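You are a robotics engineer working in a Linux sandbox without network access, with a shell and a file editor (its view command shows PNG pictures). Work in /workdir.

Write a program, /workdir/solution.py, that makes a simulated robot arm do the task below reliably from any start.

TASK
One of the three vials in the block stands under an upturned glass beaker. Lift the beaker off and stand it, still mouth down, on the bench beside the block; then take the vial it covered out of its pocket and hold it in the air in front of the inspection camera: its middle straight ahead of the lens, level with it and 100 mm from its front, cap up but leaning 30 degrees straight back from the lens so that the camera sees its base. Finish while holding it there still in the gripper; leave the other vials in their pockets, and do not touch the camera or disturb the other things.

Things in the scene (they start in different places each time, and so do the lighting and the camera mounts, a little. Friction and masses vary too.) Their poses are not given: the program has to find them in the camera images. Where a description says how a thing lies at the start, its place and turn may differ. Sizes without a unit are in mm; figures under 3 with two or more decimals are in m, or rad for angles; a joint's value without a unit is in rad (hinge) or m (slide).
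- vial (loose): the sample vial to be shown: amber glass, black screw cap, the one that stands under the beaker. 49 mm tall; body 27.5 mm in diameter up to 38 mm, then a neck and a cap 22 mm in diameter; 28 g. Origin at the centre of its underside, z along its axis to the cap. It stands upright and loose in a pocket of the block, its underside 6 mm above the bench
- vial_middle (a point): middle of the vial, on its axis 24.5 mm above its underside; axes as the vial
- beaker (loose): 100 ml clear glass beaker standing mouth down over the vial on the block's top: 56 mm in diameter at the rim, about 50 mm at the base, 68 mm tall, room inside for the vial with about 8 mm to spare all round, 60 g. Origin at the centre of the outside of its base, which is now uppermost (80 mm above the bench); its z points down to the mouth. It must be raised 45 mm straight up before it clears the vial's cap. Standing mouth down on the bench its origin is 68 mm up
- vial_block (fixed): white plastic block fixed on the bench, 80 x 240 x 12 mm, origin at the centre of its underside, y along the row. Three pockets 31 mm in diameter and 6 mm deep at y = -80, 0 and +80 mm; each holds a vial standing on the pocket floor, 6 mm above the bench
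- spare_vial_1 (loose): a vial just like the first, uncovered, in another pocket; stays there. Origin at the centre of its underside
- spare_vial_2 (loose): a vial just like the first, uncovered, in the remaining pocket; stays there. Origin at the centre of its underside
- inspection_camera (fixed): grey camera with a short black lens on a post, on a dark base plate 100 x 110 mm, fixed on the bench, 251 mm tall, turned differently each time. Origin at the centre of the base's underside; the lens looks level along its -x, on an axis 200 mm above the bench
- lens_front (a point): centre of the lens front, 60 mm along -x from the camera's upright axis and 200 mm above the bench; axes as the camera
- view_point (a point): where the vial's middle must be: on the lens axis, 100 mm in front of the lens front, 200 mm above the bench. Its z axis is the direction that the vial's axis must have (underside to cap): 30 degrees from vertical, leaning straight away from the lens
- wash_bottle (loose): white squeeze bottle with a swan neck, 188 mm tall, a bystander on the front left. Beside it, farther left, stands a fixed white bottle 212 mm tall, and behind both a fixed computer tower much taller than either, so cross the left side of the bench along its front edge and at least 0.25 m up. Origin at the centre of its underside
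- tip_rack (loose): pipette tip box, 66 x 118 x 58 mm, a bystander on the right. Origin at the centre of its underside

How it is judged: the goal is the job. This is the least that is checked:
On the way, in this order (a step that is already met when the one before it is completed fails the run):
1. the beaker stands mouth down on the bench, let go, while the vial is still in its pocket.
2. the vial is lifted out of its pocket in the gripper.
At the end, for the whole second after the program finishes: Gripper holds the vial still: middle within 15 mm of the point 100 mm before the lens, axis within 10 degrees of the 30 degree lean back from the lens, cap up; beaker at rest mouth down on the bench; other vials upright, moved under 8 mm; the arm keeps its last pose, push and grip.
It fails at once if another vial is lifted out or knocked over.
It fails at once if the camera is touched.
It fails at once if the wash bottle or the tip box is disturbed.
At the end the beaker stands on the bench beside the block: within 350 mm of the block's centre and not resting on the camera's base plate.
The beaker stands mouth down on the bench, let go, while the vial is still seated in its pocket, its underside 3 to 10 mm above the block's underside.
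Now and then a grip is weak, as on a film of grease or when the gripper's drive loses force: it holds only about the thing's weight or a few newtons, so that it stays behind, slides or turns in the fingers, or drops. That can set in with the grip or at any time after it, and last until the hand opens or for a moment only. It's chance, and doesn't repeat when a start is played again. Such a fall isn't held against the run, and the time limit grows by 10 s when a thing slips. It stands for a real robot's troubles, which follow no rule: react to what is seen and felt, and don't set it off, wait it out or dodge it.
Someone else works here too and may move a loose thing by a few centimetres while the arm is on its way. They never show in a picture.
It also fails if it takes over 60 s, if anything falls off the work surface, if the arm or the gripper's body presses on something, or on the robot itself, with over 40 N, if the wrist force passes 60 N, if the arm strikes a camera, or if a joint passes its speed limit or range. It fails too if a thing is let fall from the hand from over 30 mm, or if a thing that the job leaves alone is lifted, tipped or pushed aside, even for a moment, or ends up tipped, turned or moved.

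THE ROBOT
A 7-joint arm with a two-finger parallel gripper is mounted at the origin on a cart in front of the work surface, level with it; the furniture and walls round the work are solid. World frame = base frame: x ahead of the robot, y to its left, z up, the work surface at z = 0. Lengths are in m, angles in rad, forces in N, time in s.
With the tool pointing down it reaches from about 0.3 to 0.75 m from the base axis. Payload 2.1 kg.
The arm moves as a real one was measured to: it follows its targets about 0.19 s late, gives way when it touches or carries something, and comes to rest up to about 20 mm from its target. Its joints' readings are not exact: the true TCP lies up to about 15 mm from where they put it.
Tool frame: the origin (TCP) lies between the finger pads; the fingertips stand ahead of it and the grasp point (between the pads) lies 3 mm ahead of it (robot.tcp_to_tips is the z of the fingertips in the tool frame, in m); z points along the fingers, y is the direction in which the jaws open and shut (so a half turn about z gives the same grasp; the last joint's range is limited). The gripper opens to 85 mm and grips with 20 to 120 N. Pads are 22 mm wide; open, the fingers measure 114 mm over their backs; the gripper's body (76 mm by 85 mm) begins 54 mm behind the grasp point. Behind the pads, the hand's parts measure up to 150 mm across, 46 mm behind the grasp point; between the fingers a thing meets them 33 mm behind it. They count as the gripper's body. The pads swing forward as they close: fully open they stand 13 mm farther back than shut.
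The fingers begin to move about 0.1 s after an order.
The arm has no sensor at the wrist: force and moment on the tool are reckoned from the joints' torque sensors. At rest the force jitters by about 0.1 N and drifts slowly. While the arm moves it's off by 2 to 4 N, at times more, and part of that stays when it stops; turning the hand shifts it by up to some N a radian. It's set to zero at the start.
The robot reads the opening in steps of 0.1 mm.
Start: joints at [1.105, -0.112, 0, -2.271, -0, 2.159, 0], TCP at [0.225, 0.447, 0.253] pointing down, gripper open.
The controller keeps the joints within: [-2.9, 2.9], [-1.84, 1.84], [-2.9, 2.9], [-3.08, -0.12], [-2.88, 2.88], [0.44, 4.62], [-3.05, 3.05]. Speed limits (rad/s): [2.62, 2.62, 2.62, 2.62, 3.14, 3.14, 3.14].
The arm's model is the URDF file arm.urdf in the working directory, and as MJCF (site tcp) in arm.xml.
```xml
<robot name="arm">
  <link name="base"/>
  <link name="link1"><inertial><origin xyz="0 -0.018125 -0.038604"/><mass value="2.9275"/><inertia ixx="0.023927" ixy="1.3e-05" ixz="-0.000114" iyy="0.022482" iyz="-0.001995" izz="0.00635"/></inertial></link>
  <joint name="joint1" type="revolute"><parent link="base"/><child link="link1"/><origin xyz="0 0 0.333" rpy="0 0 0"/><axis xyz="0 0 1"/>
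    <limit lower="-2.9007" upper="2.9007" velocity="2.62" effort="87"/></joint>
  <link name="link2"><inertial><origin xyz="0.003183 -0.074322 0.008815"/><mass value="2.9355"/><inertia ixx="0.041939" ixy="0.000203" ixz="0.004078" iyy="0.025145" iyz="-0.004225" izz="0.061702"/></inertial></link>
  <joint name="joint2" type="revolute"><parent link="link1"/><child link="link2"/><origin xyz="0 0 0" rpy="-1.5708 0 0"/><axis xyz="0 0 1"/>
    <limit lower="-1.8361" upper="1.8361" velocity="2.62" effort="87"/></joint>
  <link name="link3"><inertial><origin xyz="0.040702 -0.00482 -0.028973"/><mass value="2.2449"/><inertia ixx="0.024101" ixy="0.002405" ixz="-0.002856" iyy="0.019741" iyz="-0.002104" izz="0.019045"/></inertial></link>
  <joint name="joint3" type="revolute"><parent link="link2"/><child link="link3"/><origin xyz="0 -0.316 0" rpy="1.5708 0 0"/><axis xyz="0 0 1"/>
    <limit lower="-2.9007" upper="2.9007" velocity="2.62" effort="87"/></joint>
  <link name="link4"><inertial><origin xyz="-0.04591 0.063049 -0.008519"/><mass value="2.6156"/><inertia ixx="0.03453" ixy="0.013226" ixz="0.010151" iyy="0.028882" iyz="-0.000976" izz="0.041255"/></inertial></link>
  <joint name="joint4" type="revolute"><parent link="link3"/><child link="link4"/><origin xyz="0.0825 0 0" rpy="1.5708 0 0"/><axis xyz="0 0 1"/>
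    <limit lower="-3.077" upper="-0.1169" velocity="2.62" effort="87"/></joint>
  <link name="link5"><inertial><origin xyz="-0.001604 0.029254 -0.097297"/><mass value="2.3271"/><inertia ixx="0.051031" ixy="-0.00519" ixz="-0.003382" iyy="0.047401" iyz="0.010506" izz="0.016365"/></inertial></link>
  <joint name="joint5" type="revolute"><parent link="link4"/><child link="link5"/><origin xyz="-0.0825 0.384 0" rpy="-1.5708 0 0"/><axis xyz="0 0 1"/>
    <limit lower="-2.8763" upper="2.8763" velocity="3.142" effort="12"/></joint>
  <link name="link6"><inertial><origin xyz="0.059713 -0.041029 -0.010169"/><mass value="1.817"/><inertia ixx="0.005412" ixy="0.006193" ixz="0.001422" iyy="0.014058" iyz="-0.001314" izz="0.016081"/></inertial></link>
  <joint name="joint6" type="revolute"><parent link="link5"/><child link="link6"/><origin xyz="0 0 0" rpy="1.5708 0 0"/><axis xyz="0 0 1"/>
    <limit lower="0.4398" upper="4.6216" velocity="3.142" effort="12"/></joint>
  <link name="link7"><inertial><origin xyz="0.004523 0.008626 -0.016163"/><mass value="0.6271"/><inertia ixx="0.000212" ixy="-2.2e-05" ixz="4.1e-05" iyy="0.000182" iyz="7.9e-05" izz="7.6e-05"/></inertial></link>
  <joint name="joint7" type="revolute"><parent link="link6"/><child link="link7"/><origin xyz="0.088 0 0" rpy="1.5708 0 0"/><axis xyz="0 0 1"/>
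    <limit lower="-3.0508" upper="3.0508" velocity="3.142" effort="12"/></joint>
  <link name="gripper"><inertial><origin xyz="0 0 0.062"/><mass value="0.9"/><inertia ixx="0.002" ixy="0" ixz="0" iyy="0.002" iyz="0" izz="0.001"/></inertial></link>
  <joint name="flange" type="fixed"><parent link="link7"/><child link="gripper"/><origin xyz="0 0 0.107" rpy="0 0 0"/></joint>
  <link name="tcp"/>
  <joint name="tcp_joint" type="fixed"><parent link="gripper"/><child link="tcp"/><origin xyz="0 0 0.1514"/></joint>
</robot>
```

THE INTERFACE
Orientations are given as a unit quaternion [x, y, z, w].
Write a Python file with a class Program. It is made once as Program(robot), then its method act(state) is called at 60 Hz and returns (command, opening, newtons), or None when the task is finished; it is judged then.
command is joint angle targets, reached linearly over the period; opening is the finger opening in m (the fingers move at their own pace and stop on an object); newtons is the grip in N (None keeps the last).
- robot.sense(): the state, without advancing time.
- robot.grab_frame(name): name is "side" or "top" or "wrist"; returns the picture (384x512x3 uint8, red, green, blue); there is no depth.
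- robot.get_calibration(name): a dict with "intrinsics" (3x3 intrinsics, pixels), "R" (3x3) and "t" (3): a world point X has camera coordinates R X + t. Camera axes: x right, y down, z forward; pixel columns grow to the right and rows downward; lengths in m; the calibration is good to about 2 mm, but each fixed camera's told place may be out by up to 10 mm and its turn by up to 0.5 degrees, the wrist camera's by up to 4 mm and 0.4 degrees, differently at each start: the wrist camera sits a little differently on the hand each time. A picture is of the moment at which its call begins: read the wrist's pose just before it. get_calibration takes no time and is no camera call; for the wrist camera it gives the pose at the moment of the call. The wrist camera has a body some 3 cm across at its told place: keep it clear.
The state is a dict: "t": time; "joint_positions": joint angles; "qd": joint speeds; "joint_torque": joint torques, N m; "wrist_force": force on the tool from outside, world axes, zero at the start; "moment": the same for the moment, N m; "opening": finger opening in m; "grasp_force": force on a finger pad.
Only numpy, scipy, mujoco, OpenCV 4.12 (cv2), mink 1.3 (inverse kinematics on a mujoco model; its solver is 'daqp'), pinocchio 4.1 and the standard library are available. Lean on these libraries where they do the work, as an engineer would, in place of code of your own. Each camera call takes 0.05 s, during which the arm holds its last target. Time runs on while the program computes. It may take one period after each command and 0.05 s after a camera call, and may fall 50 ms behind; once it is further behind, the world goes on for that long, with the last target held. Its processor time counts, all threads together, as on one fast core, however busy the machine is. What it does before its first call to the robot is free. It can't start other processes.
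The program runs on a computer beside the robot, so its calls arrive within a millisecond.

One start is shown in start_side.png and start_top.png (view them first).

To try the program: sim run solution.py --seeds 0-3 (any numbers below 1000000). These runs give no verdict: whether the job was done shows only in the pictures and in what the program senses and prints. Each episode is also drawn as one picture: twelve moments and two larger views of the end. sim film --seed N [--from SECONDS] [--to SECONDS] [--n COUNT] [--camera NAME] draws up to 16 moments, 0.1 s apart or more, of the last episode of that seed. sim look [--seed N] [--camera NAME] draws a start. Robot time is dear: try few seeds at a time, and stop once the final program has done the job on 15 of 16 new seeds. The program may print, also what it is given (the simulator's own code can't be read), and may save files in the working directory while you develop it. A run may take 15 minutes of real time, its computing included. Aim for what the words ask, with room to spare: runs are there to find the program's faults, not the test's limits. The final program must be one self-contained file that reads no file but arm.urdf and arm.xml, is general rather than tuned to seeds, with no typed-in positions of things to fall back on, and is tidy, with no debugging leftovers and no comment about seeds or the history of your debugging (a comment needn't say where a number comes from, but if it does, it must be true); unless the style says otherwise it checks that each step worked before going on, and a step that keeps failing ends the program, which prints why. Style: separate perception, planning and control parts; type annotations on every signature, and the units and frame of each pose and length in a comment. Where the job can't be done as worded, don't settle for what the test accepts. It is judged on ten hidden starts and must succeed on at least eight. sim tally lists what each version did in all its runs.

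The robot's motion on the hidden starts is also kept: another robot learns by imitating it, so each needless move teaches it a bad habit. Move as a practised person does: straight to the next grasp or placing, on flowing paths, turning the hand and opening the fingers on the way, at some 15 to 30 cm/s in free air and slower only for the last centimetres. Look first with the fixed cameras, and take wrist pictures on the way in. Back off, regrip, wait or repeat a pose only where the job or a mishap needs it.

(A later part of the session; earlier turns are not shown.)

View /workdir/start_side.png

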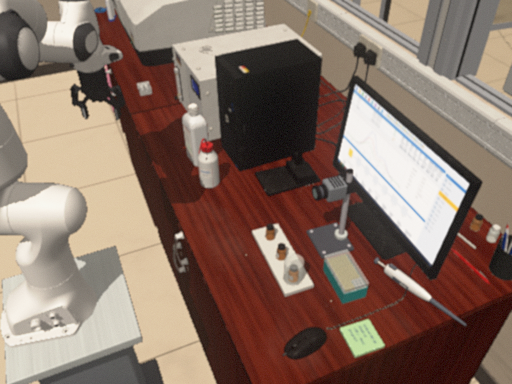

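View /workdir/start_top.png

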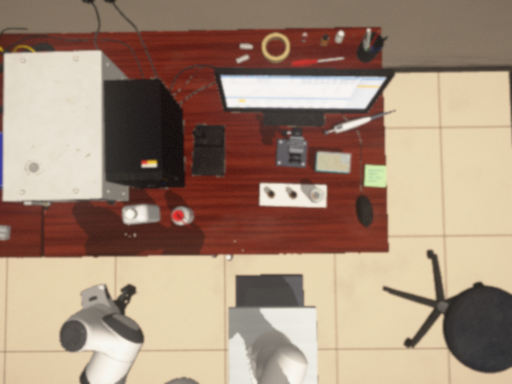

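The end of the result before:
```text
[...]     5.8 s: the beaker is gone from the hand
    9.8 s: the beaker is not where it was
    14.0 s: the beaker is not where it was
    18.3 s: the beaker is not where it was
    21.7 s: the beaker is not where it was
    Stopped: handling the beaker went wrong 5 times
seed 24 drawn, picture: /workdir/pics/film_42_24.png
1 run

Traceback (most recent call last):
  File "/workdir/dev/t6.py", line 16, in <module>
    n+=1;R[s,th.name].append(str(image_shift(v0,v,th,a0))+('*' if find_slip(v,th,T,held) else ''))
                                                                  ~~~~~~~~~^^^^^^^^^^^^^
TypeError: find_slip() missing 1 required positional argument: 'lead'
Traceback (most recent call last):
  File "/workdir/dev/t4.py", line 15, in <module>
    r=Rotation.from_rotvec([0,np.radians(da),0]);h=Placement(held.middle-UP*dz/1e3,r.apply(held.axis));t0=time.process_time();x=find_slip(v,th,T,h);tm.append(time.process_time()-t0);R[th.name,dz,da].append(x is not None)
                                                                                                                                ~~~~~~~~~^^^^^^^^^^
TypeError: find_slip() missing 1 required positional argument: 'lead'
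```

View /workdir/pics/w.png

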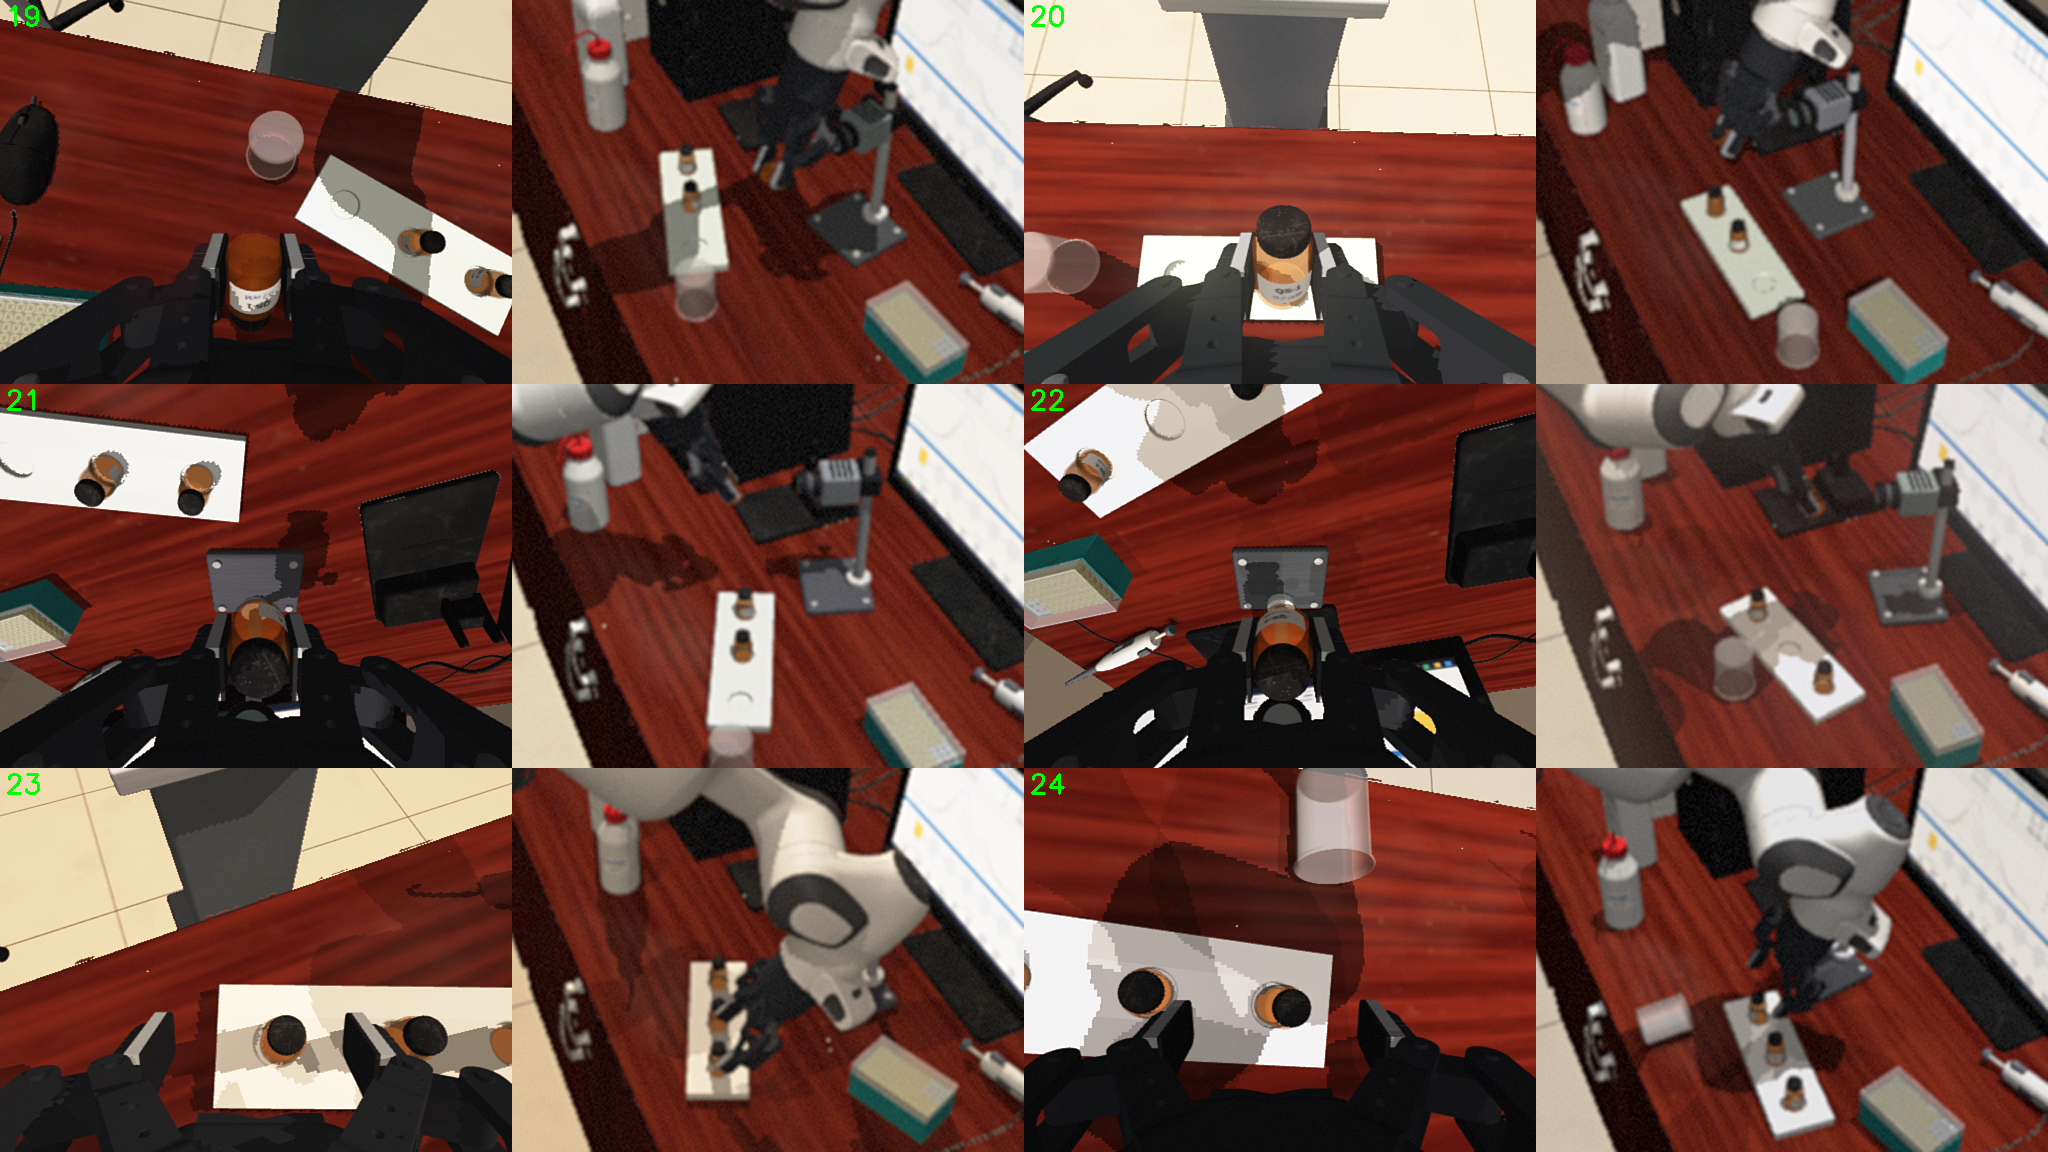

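```bash
cd /workdir; for i in 20 21 22 23 24; do cp data/r$i.pkl data/r10$i.pkl; done; sed -i 's/find_slip(v,th,T,held)/find_slip(v,th,T,held,th.lead)/' dev/t6.py; sed -i 's/find_slip(v,th,T,h)/find_slip(v,th,T,h,th.lead)/' dev/t4.py;  python dev/t6.py $(seq 1 15) | grep '\*'; python dev/t4.py 1 3 5 9 11 13 | grep vial; python dev/show.py 23 5.5 17.5; cp pics/w.png pics/w2.png; python dev/zoom.py 21 15.5 23; cp pics/w.png pics/w3.png; python dev/zoom.py 22 12 15.5; cp pics/w.png pics/w4.png; python dev/t7.py 1023:5.9:b 1024:5.8:b
```

View /workdir/pics/w2.png

View /workdir/pics/w3.png

View /workdir/pics/w4.png

View /workdir/pics/w.png

```text
(5, 'vial') 0 0 0 0* 0 0 0 0 0 0 0
(14, 'vial') 0* 0* 0 0* 0* 0 0* 0 0* 0* 0* 0 0* 0 0 0 0*
('vial', 0, 0) 1 65
('vial', 6, 0) 18 65
('vial', 10, 0) 65 65
('vial', 20, 0) 65 65
('vial', 0, 6) 22 65
('vial', 0, -6) 62 65
('vial', 0, 9) 61 65
('vial', 0, -9) 65 65
('vial', 0, 20) 65 65
Traceback (most recent call last):
  File "/workdir/dev/t7.py", line 15, in <module>
    hide_vials(v,np.delete(seat,k,0));at,sc=search([v],th,Placement(seat[k],UP),b);print(s,'%.2f'%st['t'],(at.middle-b.p*UP)*1e3,at.axis*100,round(sc,2))
                                            ~~~~~~^^^^^^^^^^^^^^^^^^^^^^^^^^^^^^^^
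TypeError: search() missing 1 required positional argument: 'possible'
```

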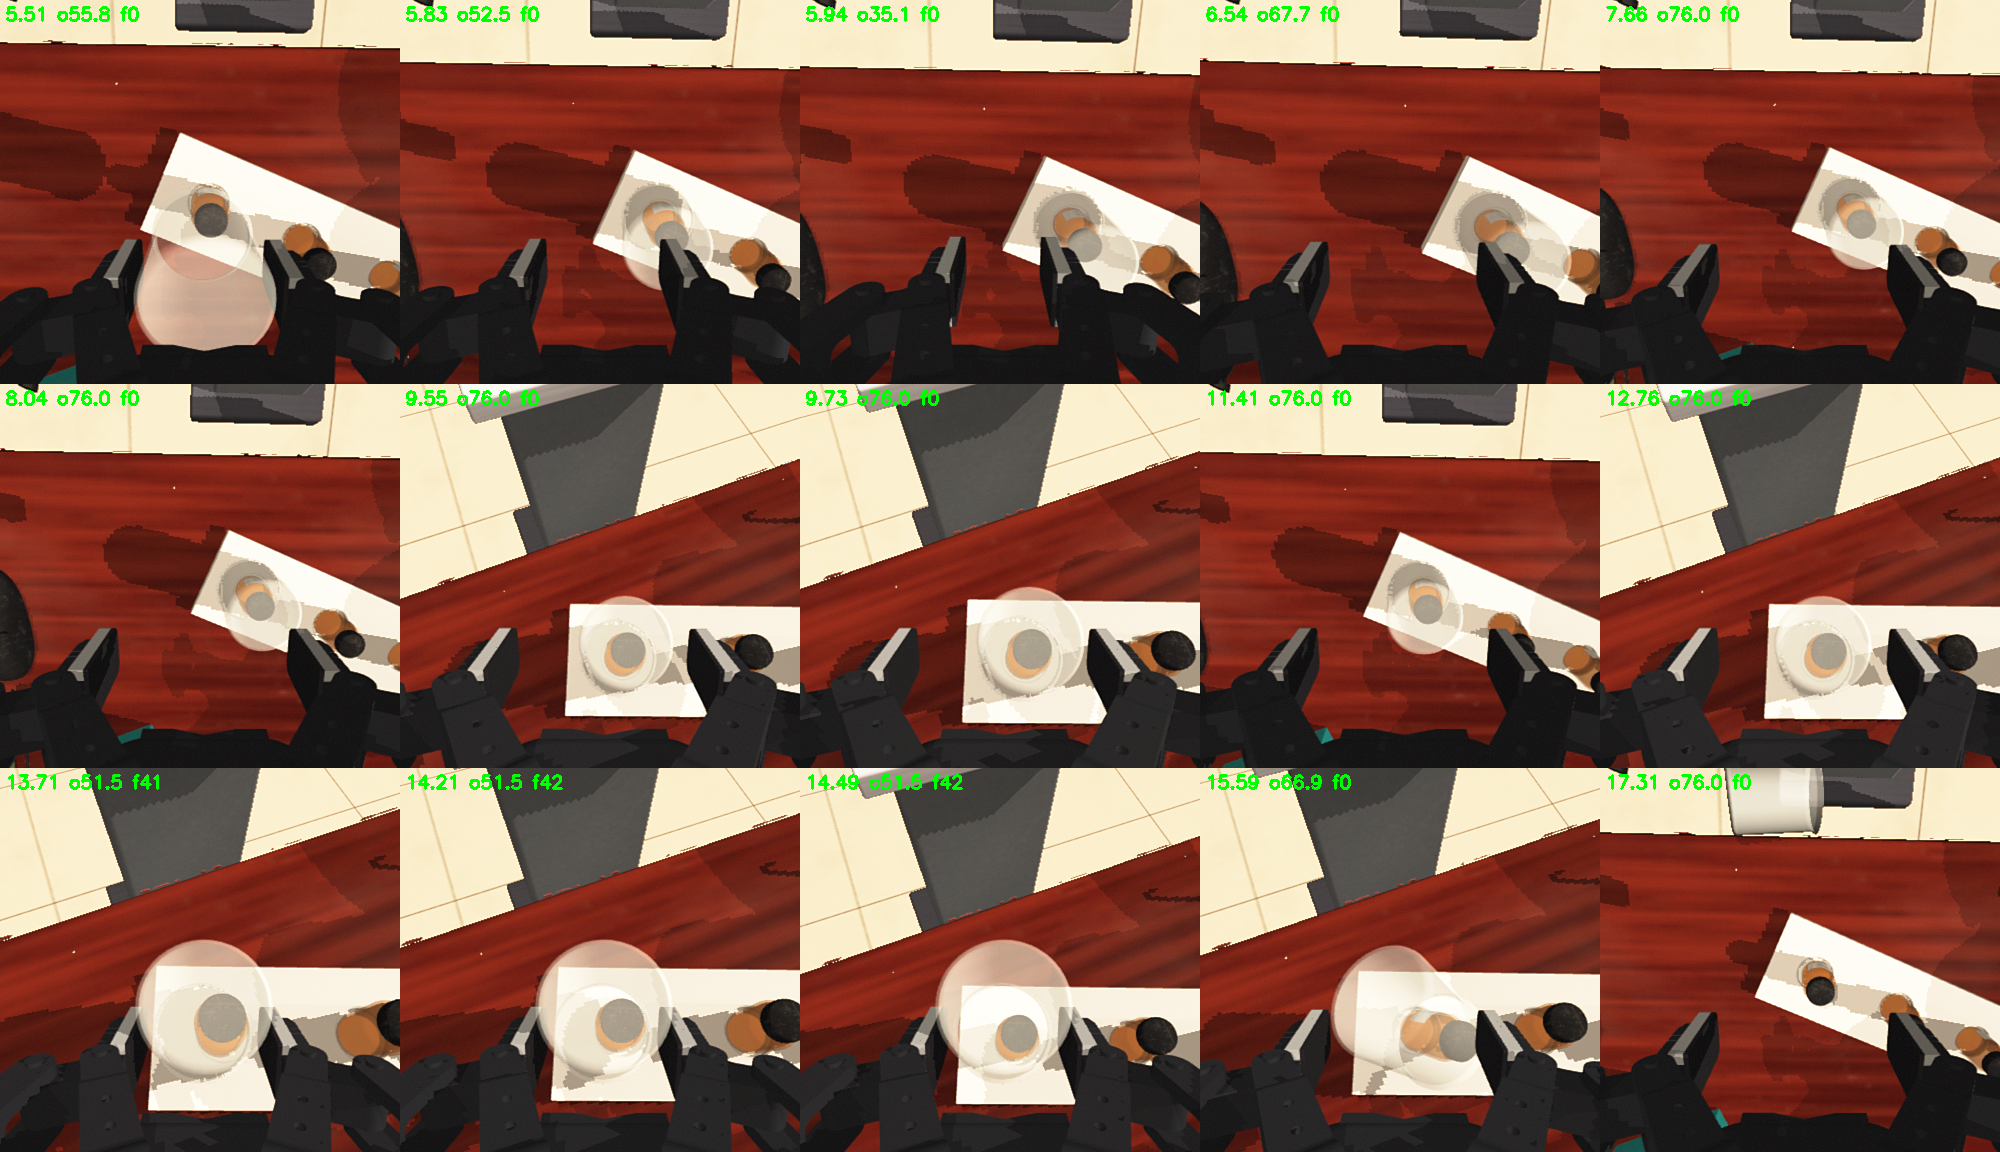

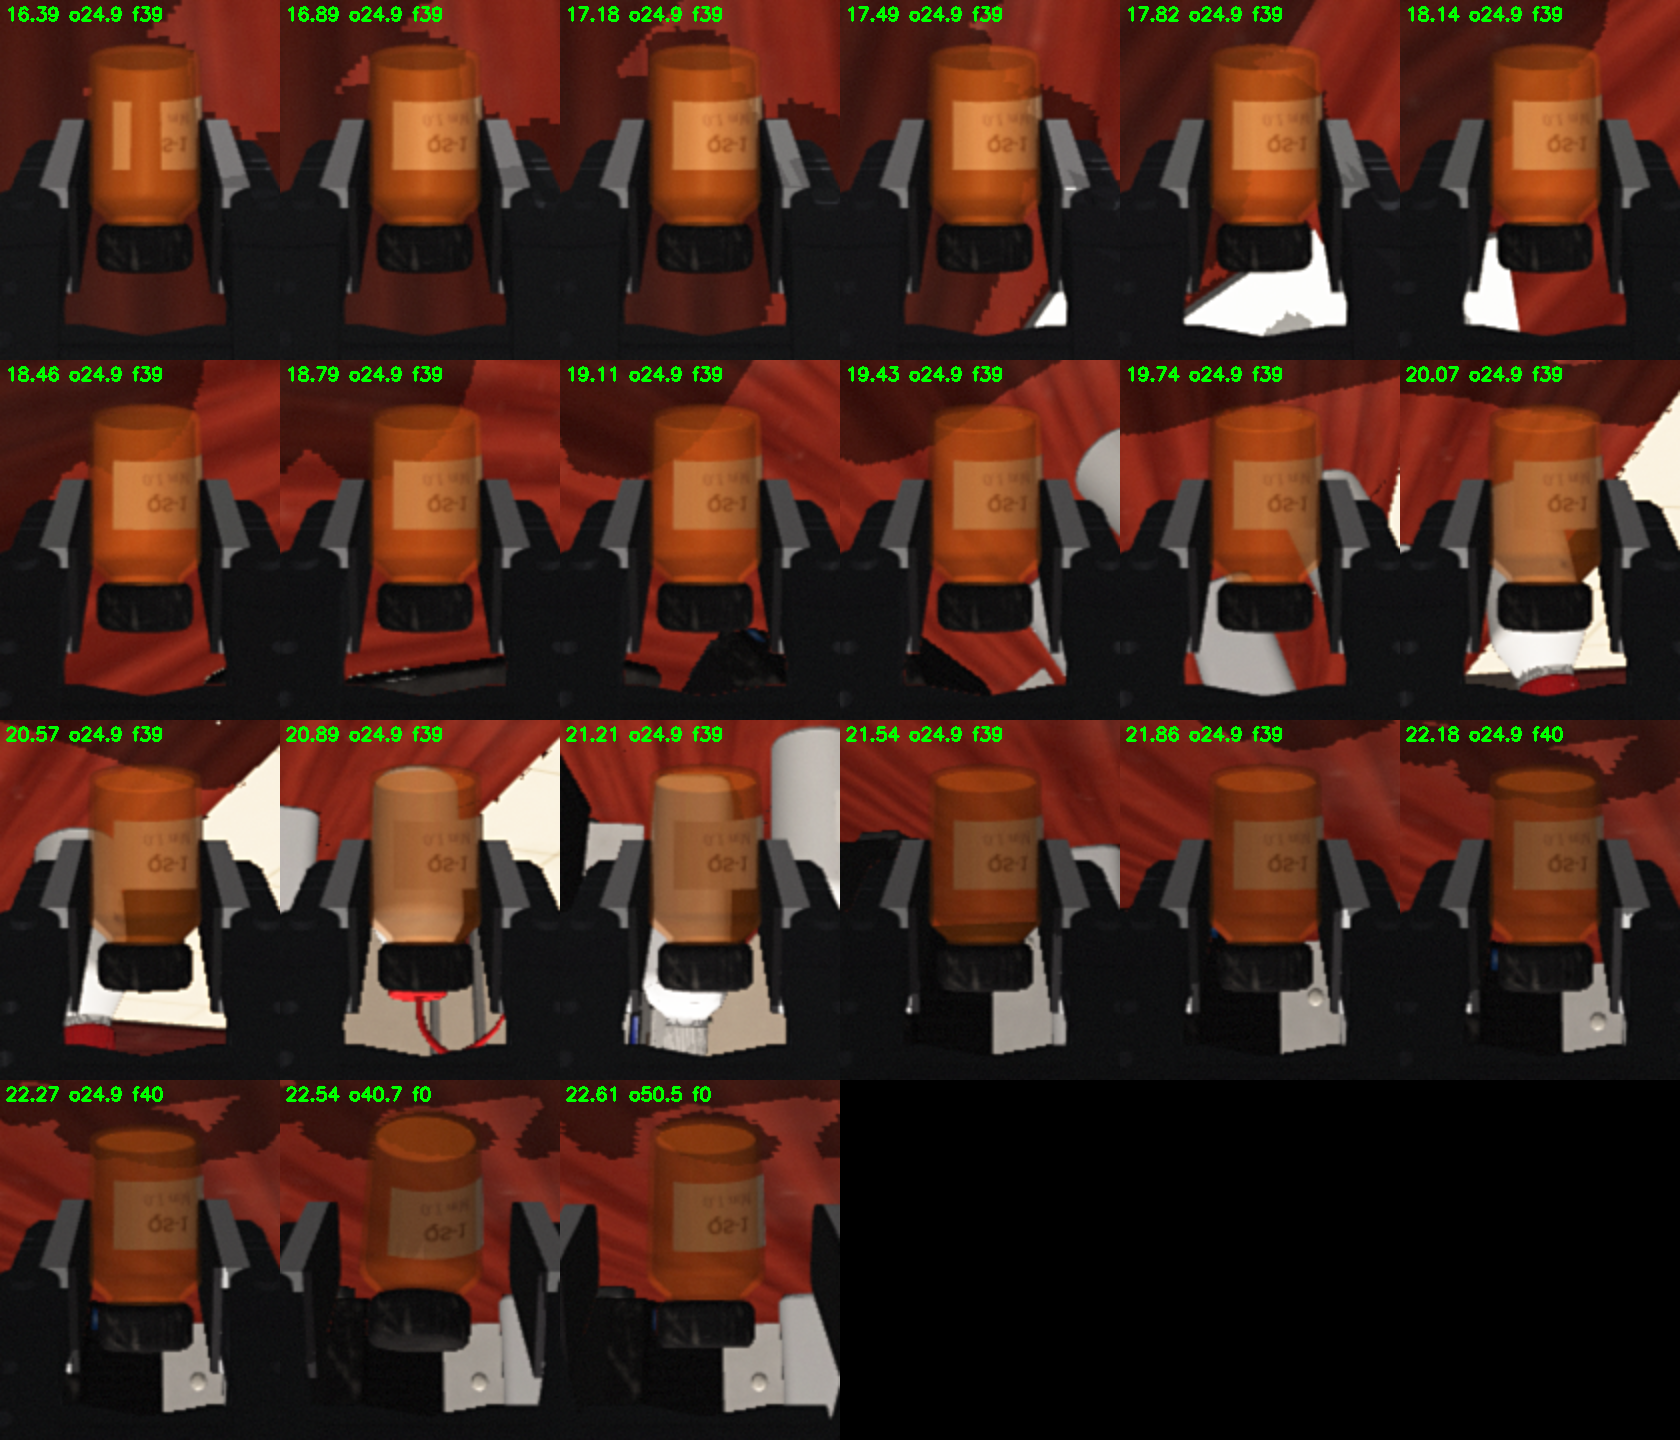

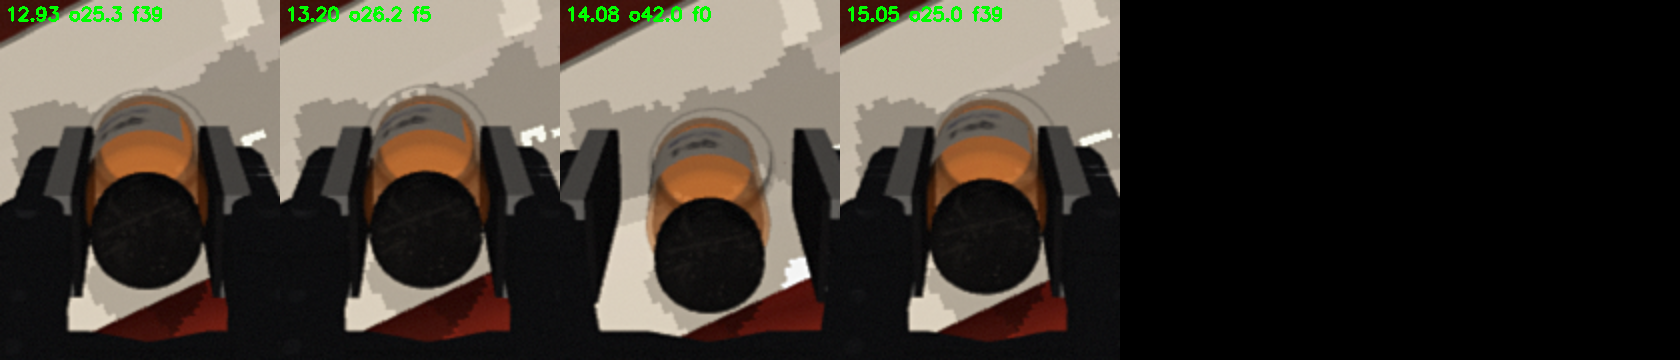

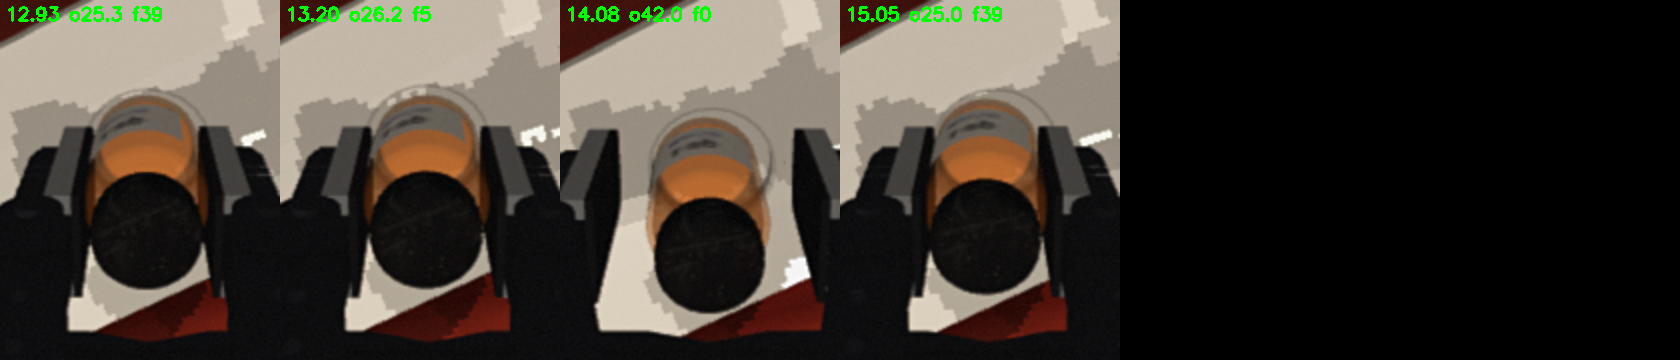

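```bash
cd /workdir; PYTHONPATH=dev python - <<'E'
from ed import sub
s=open('src/c_things.py').read()
a=s.index("def fit_fallen(");b=s.index("def telltale_spots")
s=s[:a]+'''def fit_fallen(view: View, thing: Thing, near: Array, block: Pose) -> tuple[Placement, float]:
    """Find a thing near a point (m, world): standing, lying, or with one side propped on the block's edge."""
    ends = np.vstack([ring(side * thing.height / 2, thing.radius, -np.pi, np.pi, 12)[:, :3] for side in (-1, 1)])

    def family(values: Array) -> tuple[Array, Array]:
        turns = Rotation.from_euler("ZY", values[:, 2:]).as_matrix()
        middles = np.c_[values[:, :2], np.full(len(values), block.p[2])]
        points = block.inverse().apply(middles[:, None] + ends @ np.swapaxes(turns, 1, 2))
        ground = BLOCK_SIZE[2] * (np.abs(points[..., :2]) < BLOCK_SIZE[:2] / 2 - 0.002).all(axis=2)
        return middles + np.outer((ground - points[..., 2]).max(axis=1), UP), turns[:, :, 2]

    def propped(at: Placement) -> bool:
        downhill = unit(np.cross(at.axis, np.cross(at.axis, UP)))
        foot = at.middle - np.sign(at.axis[2]) * at.axis * thing.height / 2
        lowest = foot + thing.radius * downhill
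        highest = 2 * foot - lowest if at.axis[2] > 0.7 else lowest + 2 * (at.middle - foot)
        return gap_to_box(lowest, block, BLOCK_SIZE) > 0.01 > gap_to_box(highest, block, BLOCK_SIZE)

    def fit(lean: float, play: float) -> tuple[Placement, float]:
        steps = np.linspace(-1, 1, 9 if lean else 21) * thing.radius
        headings = np.linspace(-np.pi, np.pi, 1 + round(24 * np.sin(lean)), endpoint=False)
        return best_fit(view, thing, family, grid(near[0] + steps, near[1] + steps, headings, [lean]),
                        np.array([0.003, 0.003, 0.12, play]))

    fits = [fit(0.0, 0.0), fit(np.pi / 2, 0.0)]
    if gap_to_box(near, block, BLOCK_SIZE) < thing.height / 2:
        tilted = [fit(lean, 0.06) for lean in (0.25, 1.3, 1.85)]
        fits += [(at, score - 0.06) for at, score in tilted if propped(at) and angle(at.axis, UP) > 0.1]
    return max(fits, key=lambda result: result[1])


'''+s[b:]
open('src/c_things.py','w').write(s)
sub('src/c_things.py',('''    found, score = max(fits, key=lambda fit: fit[1])
    lean = angle(found.axis, UP)
    return Placement(found.middle - thing.radius * lean * UP, UP) if lean < 0.1 else found, score
''','''    return max(fits, key=lambda fit: fit[1])
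'''))
s=open('src/d_plan.py').read()
a=s.index("    def cheapest(");b=s.index("    def aligned(")
s=s[:a]+'''    def cheapest(self, positions: Array, rotations: Array, crowding: Array, costs: Array, purpose: str) -> Array:
        """Joint angles of the TCP pose, clear and within reach, that has the least crowding (m) and other costs."""
        clear = np.flatnonzero(crowding < MOST_CROWDING)
        for i in clear[np.argsort((crowding + costs)[clear])][:12]:
            q = self.kinematics.inverse(Pose(positions[i], rotations[i]))
            if q is not None:
                return q
        raise Failure(f"no clear pose within reach to {purpose}")

    def shaft_crowding(self, thing: Thing, spheres: Array, positions: Array, rotations: Array) -> Array:
        """The worst crowding (m) on the way straight down to each pose of the TCP."""
        return np.max([self.scene.crowding(thing, spheres, positions + rise * UP, rotations)
                       for rise in (0.0, 0.035, 0.07)], axis=0)

    def grasp(self, thing: Thing, heading: float) -> Array:
        """Joint angles for taking a thing, as nearly from its top and with the heading (rad) as room allows."""
        at = self.scene.placements[thing]
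        lean = angle(at.axis, UP)
        slants = np.radians([0, 8, 16, 24, 32]) if lean < 0.01 else lean * np.array([-1, -0.65, -0.5, 0, 0.5, 0.65, 1])
        frames = frames_about(at.axis, heading)
        frames = frames[np.abs(frames[:, 2, 1]) < 0.2]
        rotations = (frames[:, None] @ Rotation.from_rotvec(np.outer(slants, [0, 1, 0])).as_matrix()).reshape(-1, 3, 3)
        slants = np.abs(np.tile(slants, len(frames)))
        towards_palm = (thing.height / 2 - thing.hold) * np.cos(slants) + thing.width / 2 * np.sin(slants)
        positions = at.middle + thing.hold * at.axis - rotations[:, :, 2] * np.maximum(towards_palm - 0.023, 0)[:, None]
        positions[:, 2] = np.maximum(positions[:, 2], self.scene.bench_height + 0.026)
        crowding = self.shaft_crowding(thing, hand_spheres(thing.opening), positions, rotations)
        costs = awkwardness(rotations, heading) + 0.02 * slants + 0.02 * (slants > MOST_SLANT)
        return self.cheapest(positions, rotations, crowding, costs, f"take the {thing.name}")

    @staticmethod
    def deliveries(held: Placement, goal: Placement, heading: float) -> tuple[Array, Array]:
        """TCP positions and orientations that bring a thing from held (tool frame) to goal (world)."""
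        to_palm = Rotation.align_vectors([-UP], [held.axis])[0].as_matrix()
        rotations = frames_about(goal.axis, heading) @ to_palm
        return goal.middle - rotations @ held.middle, rotations

    def parking(self, thing: Thing, held: Placement, tool: Pose, lying: bool = False) -> Array:
        """Joint angles for standing or laying a thing at held (tool frame) on bare wood near the TCP's pose."""
        scene = self.scene
        axis, height, room = (HANDY_AXIS, thing.radius, 0.07) if lying else (UP, thing.height / 2, 0.028)
        cells = np.argwhere(scene.free[::4, ::4] > thing.radius + 0.012) * 4
        spots = np.c_[cell_centres(cells), np.full(len(cells), height - PRESS)] + scene.shift
        detours = (0.1 * np.linalg.norm(spots[:, :2] - tool.p[:2], axis=1)
                   + 0.5 * np.maximum(thing.radius + room - scene.free[tuple(cells.T)], 0.0)
                   + 0.2 * np.maximum(thing.radius + 0.05 - scene.clutter[tuple(cells.T)], 0.0)
                   + 0.2 * np.maximum(0.17 - np.linalg.norm(spots - scene.bottle, axis=1), 0.0)
                   + 0.2 * np.maximum(0.17 - np.linalg.norm(spots - scene.stand.p, axis=1), 0.0))
        best = np.argsort(detours)[:48:3]
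        offsets, rotations = self.deliveries(held, Placement(np.zeros(3), axis), tool.yaw)
        handy = np.argsort(awkwardness(rotations, tool.yaw))[:7 if angle(held.axis, -UP) < 0.3 else None]
        positions = (spots[best, None] + offsets[handy]).reshape(-1, 3)
        rotations = np.tile(rotations[handy], (len(best), 1, 1))
        crowding = self.shaft_crowding(thing, load_spheres(thing, held), positions, rotations)
        costs = awkwardness(rotations, tool.yaw) + np.repeat(detours[best], len(handy))
        return self.cheapest(positions, rotations, crowding, costs, f"put the {thing.name} down")

    def showing(self, held: Placement) -> Array:
        """Joint angles for showing the vial at held (tool frame), the wrist camera facing the stand."""
        stand = self.scene.stand
        positions, rotations = self.deliveries(held, self.scene.view_point, stand.yaw)
        crowding = self.scene.crowding(VIAL, load_spheres(VIAL, held), positions, rotations)
        return self.cheapest(positions, rotations, crowding, awkwardness(rotations, stand.yaw), "show the vial")

    def lookout(self, thing: Thing, heading: float) -> Array:
        """Joint angles, near a heading (rad), from which the wrist camera has a good view of a thing."""
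        frames, point = frames_about(UP, heading), self.scene.placements[thing].middle
        stations = [[max(point[0] - back, 0.36), point[1], self.scene.bench_height + 0.16]
                    for back in (0.0, 0.04, 0.08, 0.12)]
        positions, rotations = np.repeat(stations, len(frames), axis=0), np.tile(frames, (len(stations), 1, 1))
        crowding = self.scene.crowding(thing, hand_spheres(thing.opening), positions, rotations)
        costs = awkwardness(rotations, heading) + 0.03 * np.abs(point[0] - positions[:, 0])
        return self.cheapest(positions, rotations, crowding, costs, f"look at the {thing.name}")

'''+s[b:]
open('src/d_plan.py','w').write(s)
sub('src/d_plan.py',("round every obstacle\n","""round every obstacle
MOST_CROWDING = 0.02  # m of the wanted clearances that a pose may lack in all
MOST_SLANT = 1.2  # rad between the hand and a thing's axis up to which the hand can turn it upright
HANDY_AXIS = unit(np.array([-0.5, -0.87, 0.0]))  # world: a lying thing is easy to take if its top points this way
"""),("    def anchor(",'''    @property
    def view_point(self) -> Placement:
        """Where the vial is to be shown."""
        return Placement(VIEW_POINT, VIEW_AXIS).moved(self.stand)

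    def anchor('''),
("options.append((crowding + 0.1 * extra, arc))","if crowding < 1.25 * MOST_CROWDING:\n                options.append((crowding + 0.1 * extra, arc))"),
("        arc = min(options","        if not options:\n            raise Failure(f\"no clear path for handling the {thing.name}\")\n        arc = min(options"))
sub('src/f_task.py',("            self.scene.placements[thing] = Placement(np.r_[arm.tool.p[:2], goal.middle[2] + PRESS], UP)\n",""),
("Placement(VIEW_POINT, VIEW_AXIS).moved(scene.stand)","scene.view_point"),
("lookout(thing, scene.placements[thing].middle, scene","lookout(thing, scene"),
("arm.tool.p[:2]) < 0.1:","arm.tool.p[:2]) < 0.13:"),
("centred, 0.1) or","centred, 0.2) or"),
('''    def stand_down(self, thing: Thing) -> Steps:
        """Finish the move that stands a thing on the bench, let go and see that it stands."""''','''    def put_down(self, thing: Thing, axis: Array = UP) -> Steps:
        """Finish the move that puts a thing on the bench with an axis (world), let go and see that it stays."""'''),
("apply(self.held.middle), UP)","apply(self.held.middle), axis)"),
("        self.scene.placements[thing], score = fit_shifted(view, thing, Placement(goal.middle + PRESS * UP, UP), 0.012)\n        if score < thing.sure or not self.scene.stands_on_bench(thing):","        self.scene.placements[thing], score = fit_shifted(view, thing, Placement(goal.middle + PRESS * UP, axis), 0.012)\n        if score < thing.sure:"),("seen standing where","seen where"),
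("stand_down","put_down"),
("        yield from self.grip(thing)\n","""        yield from self.grip(thing)
        if angle(self.held.axis, -UP) > MOST_SLANT:
            yield from self.lift(thing, self.planner.parking(thing, self.held, arm.tool, lying=True), SHAFT)
            yield from self.put_down(thing, HANDY_AXIS)
            raise Mishap(f"the {thing.name} lay too awkwardly to be turned upright, so it was laid in the open")
"""),
("            hide_vials(view, scene.spare_vials())\n            last","            hide_vials(view, others)\n            last"),("hide_vials(view, scene.spare_vials())","hide_vials(view, others)"),
("        yield from self.let_go(thing)\n        for _ in range(10)","        others = scene.spare_vials() if thing is VIAL else scene.seated_vials()\n        yield from self.let_go(thing)\n        for _ in range(10)"))
sub('dev/t7.py',("hide_vials(v,np.delete(seat,k,0));at,sc=search([v],th,Placement(seat[k],UP),b)","hide_vials(v,seat if th is BEAKER and H else np.delete(seat,k,0));at,sc=search([v],th,seat[k],b,lambda p:p[0]>.34)"),("o=[]","o=[];import os;H=os.environ.get('H')"))
E
cat src/*.py > solution.py; python dev/t7.py 1023:5.9:b 1024:5.8:b > a.txt;  H=1 python dev/t7.py 1023:5.9:b 1024:5.8:b > b.txt; paste a.txt b.txt; rm a.txt b.txt
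```

View /workdir/pics/w.png

```text
1023 5.94 [ 439.9 -130.7   39. ] [ 92.5 -37.9   0. ] 0.29	1023 5.94 [ 444.7 -135.    39. ] [-93.1  36.6   0. ] 0.29
1023 6.54 [ 443.9 -134.4   39. ] [-92.   39.2   0. ] 0.36	1023 6.54 [ 443.9 -133.6   39. ] [-92.1  39.    0. ] 0.36
1023 7.66 [ 459.1 -121.4   46. ] [ -0.   0. 100.] 0.41	1023 7.66 [ 459.1 -121.5   46. ] [ -0.   0. 100.] 0.38
1023 8.04 [ 459.2 -121.7   46. ] [  0.  -0. 100.] 0.41	1023 8.04 [ 459.2 -121.7   46. ] [ -0.   0. 100.] 0.39
1023 9.55 [ 458.7 -125.3   46. ] [  0.  -0. 100.] 0.41	1023 9.55 [ 458.6 -125.3   46. ] [ -0.   0. 100.] 0.37
1023 9.73 [ 457.8 -123.1   46. ] [ -0.   0. 100.] 0.4	1023 9.73 [ 456.9 -122.9   46. ] [  0.  -0. 100.] 0.38
1023 11.41 [ 459.2 -122.5   46. ] [ -0.   0. 100.] 0.45	1023 11.41 [ 459.6 -122.7   46. ] [  0.  -0. 100.] 0.4
1023 12.76 [ 456.7 -127.8   46. ] [  0.  -0. 100.] 0.41	1023 12.76 [ 456.7 -127.8   46. ] [ -0.   0. 100.] 0.35
1023 15.59 [ 438.4 -142.    39. ] [-73.7  67.6   0. ] 0.36	1023 15.59 [ 450.8 -126.4   39. ] [-93.6  35.3   0. ] 0.36
1023 17.31 [ 441.1 -124.2   39. ] [37.2 92.8  0. ] 0.41	1023 17.31 [ 441.  -124.4   39. ] [37.5 92.7  0. ] 0.38
1023 18.51 [ 460.6 -134.3   39. ] [ 91.6 -40.    0. ] 0.31	1023 18.51 [ 460.9 -133.1   39. ] [ 92.4 -38.2   0. ] 0.29
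1023 18.69 [322.4  -5.5  27. ] [57.1 82.1  0. ] 0.36	1023 18.69 [322.4  -5.5  27. ] [57.1 82.1  0. ] 0.36
1023 20.23 [ 441.3 -124.4   39. ] [38.8 92.2  0. ] 0.42	1023 20.23 [ 440.5 -124.3   39. ] [38.2 92.4  0. ] 0.39
1023 21.36 [ 460.9 -134.    39. ] [ 92.3 -38.4   0. ] 0.34	1023 21.36 [ 460.9 -134.1   39. ] [ 92.  -39.1   0. ] 0.32
1023 21.52 [ 318.7 -165.6   27. ] [100.    1.7   0. ] 0.36	1023 21.52 [ 318.7 -165.6   27. ] [100.    1.7   0. ] 0.36
1024 5.83 [412.7  45.2  27. ] [  2.7 100.    0. ] 0.39	1024 5.83 [412.7  45.2  27. ] [  2.7 100.    0. ] 0.39
1024 6.45 [412.   33.6  27. ] [  0.9 100.    0. ] 0.34	1024 6.45 [412.   33.6  27. ] [  0.9 100.    0. ] 0.34
1024 7.60 [414.  36.  27.] [  3. 100.   0.] 0.39	1024 7.60 [414.  36.  27.] [  3. 100.   0.] 0.39
1024 7.92 [404.6  37.1  27. ] [  0.8 100.    0. ] 0.39	1024 7.92 [404.6  37.1  27. ] [  0.8 100.    0. ] 0.39
1024 9.06 [412.8  32.7  27. ] [ 3.7 99.9  0. ] 0.4	1024 9.06 [412.8  32.7  27. ] [ 3.7 99.9  0. ] 0.4
1024 9.43 [411.5  24.7  27. ] [-100.     1.9    0. ] 0.46	1024 9.43 [411.5  24.7  27. ] [-100.     1.9    0. ] 0.46
1024 9.68 [412.   25.5  27. ] [-100.    -2.4    0. ] 0.39	1024 9.68 [412.   25.5  27. ] [-100.    -2.4    0. ] 0.39
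1024 9.86 [414.4  25.5  27. ] [99.8  6.1  0. ] 0.33	1024 9.86 [414.4  25.5  27. ] [99.8  6.1  0. ] 0.33
1024 12.04 [418.8  35.   27. ] [ 5.6 99.8  0. ] 0.35	1024 12.04 [418.8  35.   27. ] [ 5.6 99.8  0. ] 0.35
1024 13.32 [527.7 -18.1  39. ] [ 98.6 -16.4   0. ] 0.36	1024 13.32 [528.  -17.9  39. ] [ 98.8 -15.6   0. ] 0.36
1024 13.62 [411.8  24.5  27. ] [-100.    -2.2    0. ] 0.48	1024 13.62 [411.8  24.5  27. ] [-100.    -2.2    0. ] 0.48
1024 13.89 [412.1  24.6  27. ] [-100.     1.3    0. ] 0.41	1024 13.89 [412.1  24.6  27. ] [-100.     1.3    0. ] 0.41
1024 14.06 [414.1  24.8  27. ] [100.   -0.8   0. ] 0.34	1024 14.06 [414.1  24.8  27. ] [100.   -0.8   0. ] 0.34
1024 16.28 [414.8  36.4  27. ] [ 4.2 99.9  0. ] 0.33	1024 16.28 [414.8  36.4  27. ] [ 4.2 99.9  0. ] 0.33
1024 16.60 [524.5 -29.6  39. ] [ 99.2 -12.2   0. ] 0.33	1024 16.60 [412.9  36.4  27. ] [  1.9 100.    0. ] 0.32
1024 17.90 [412.2  22.8  27. ] [-100.    1.    0.] 0.48	1024 17.90 [412.2  22.8  27. ] [-100.    1.    0.] 0.48
1024 18.17 [411.7  24.2  27. ] [-99.9  -3.7   0. ] 0.47	1024 18.17 [411.7  24.2  27. ] [-99.9  -3.7   0. ] 0.47
1024 18.33 [411.9  24.4  27. ] [-100.    -2.9    0. ] 0.41	1024 18.33 [411.9  24.4  27. ] [-100.    -2.9    0. ] 0.41
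1024 19.72 [412.7  38.   27. ] [ -1.3 100.    0. ] 0.36	1024 19.72 [412.7  38.   27. ] [ -1.3 100.    0. ] 0.36
1024 20.96 [412.7  22.6  27. ] [100.   -2.7   0. ] 0.4	1024 20.96 [412.7  22.6  27. ] [100.   -2.7   0. ] 0.4
1024 21.27 [412.4  22.9  27. ] [-100.    1.    0.] 0.46	1024 21.27 [412.4  22.9  27. ] [-100.    1.    0.] 0.46
1024 21.54 [412.1  24.   27. ] [-99.9  -3.3   0. ] 0.48	1024 21.54 [412.1  24.   27. ] [-99.9  -3.3   0. ] 0.48
1024 21.69 [412.2  24.2  27. ] [-100.     1.5    0. ] 0.43	1024 21.69 [412.2  24.2  27. ] [-100.     1.5    0. ] 0.43
```

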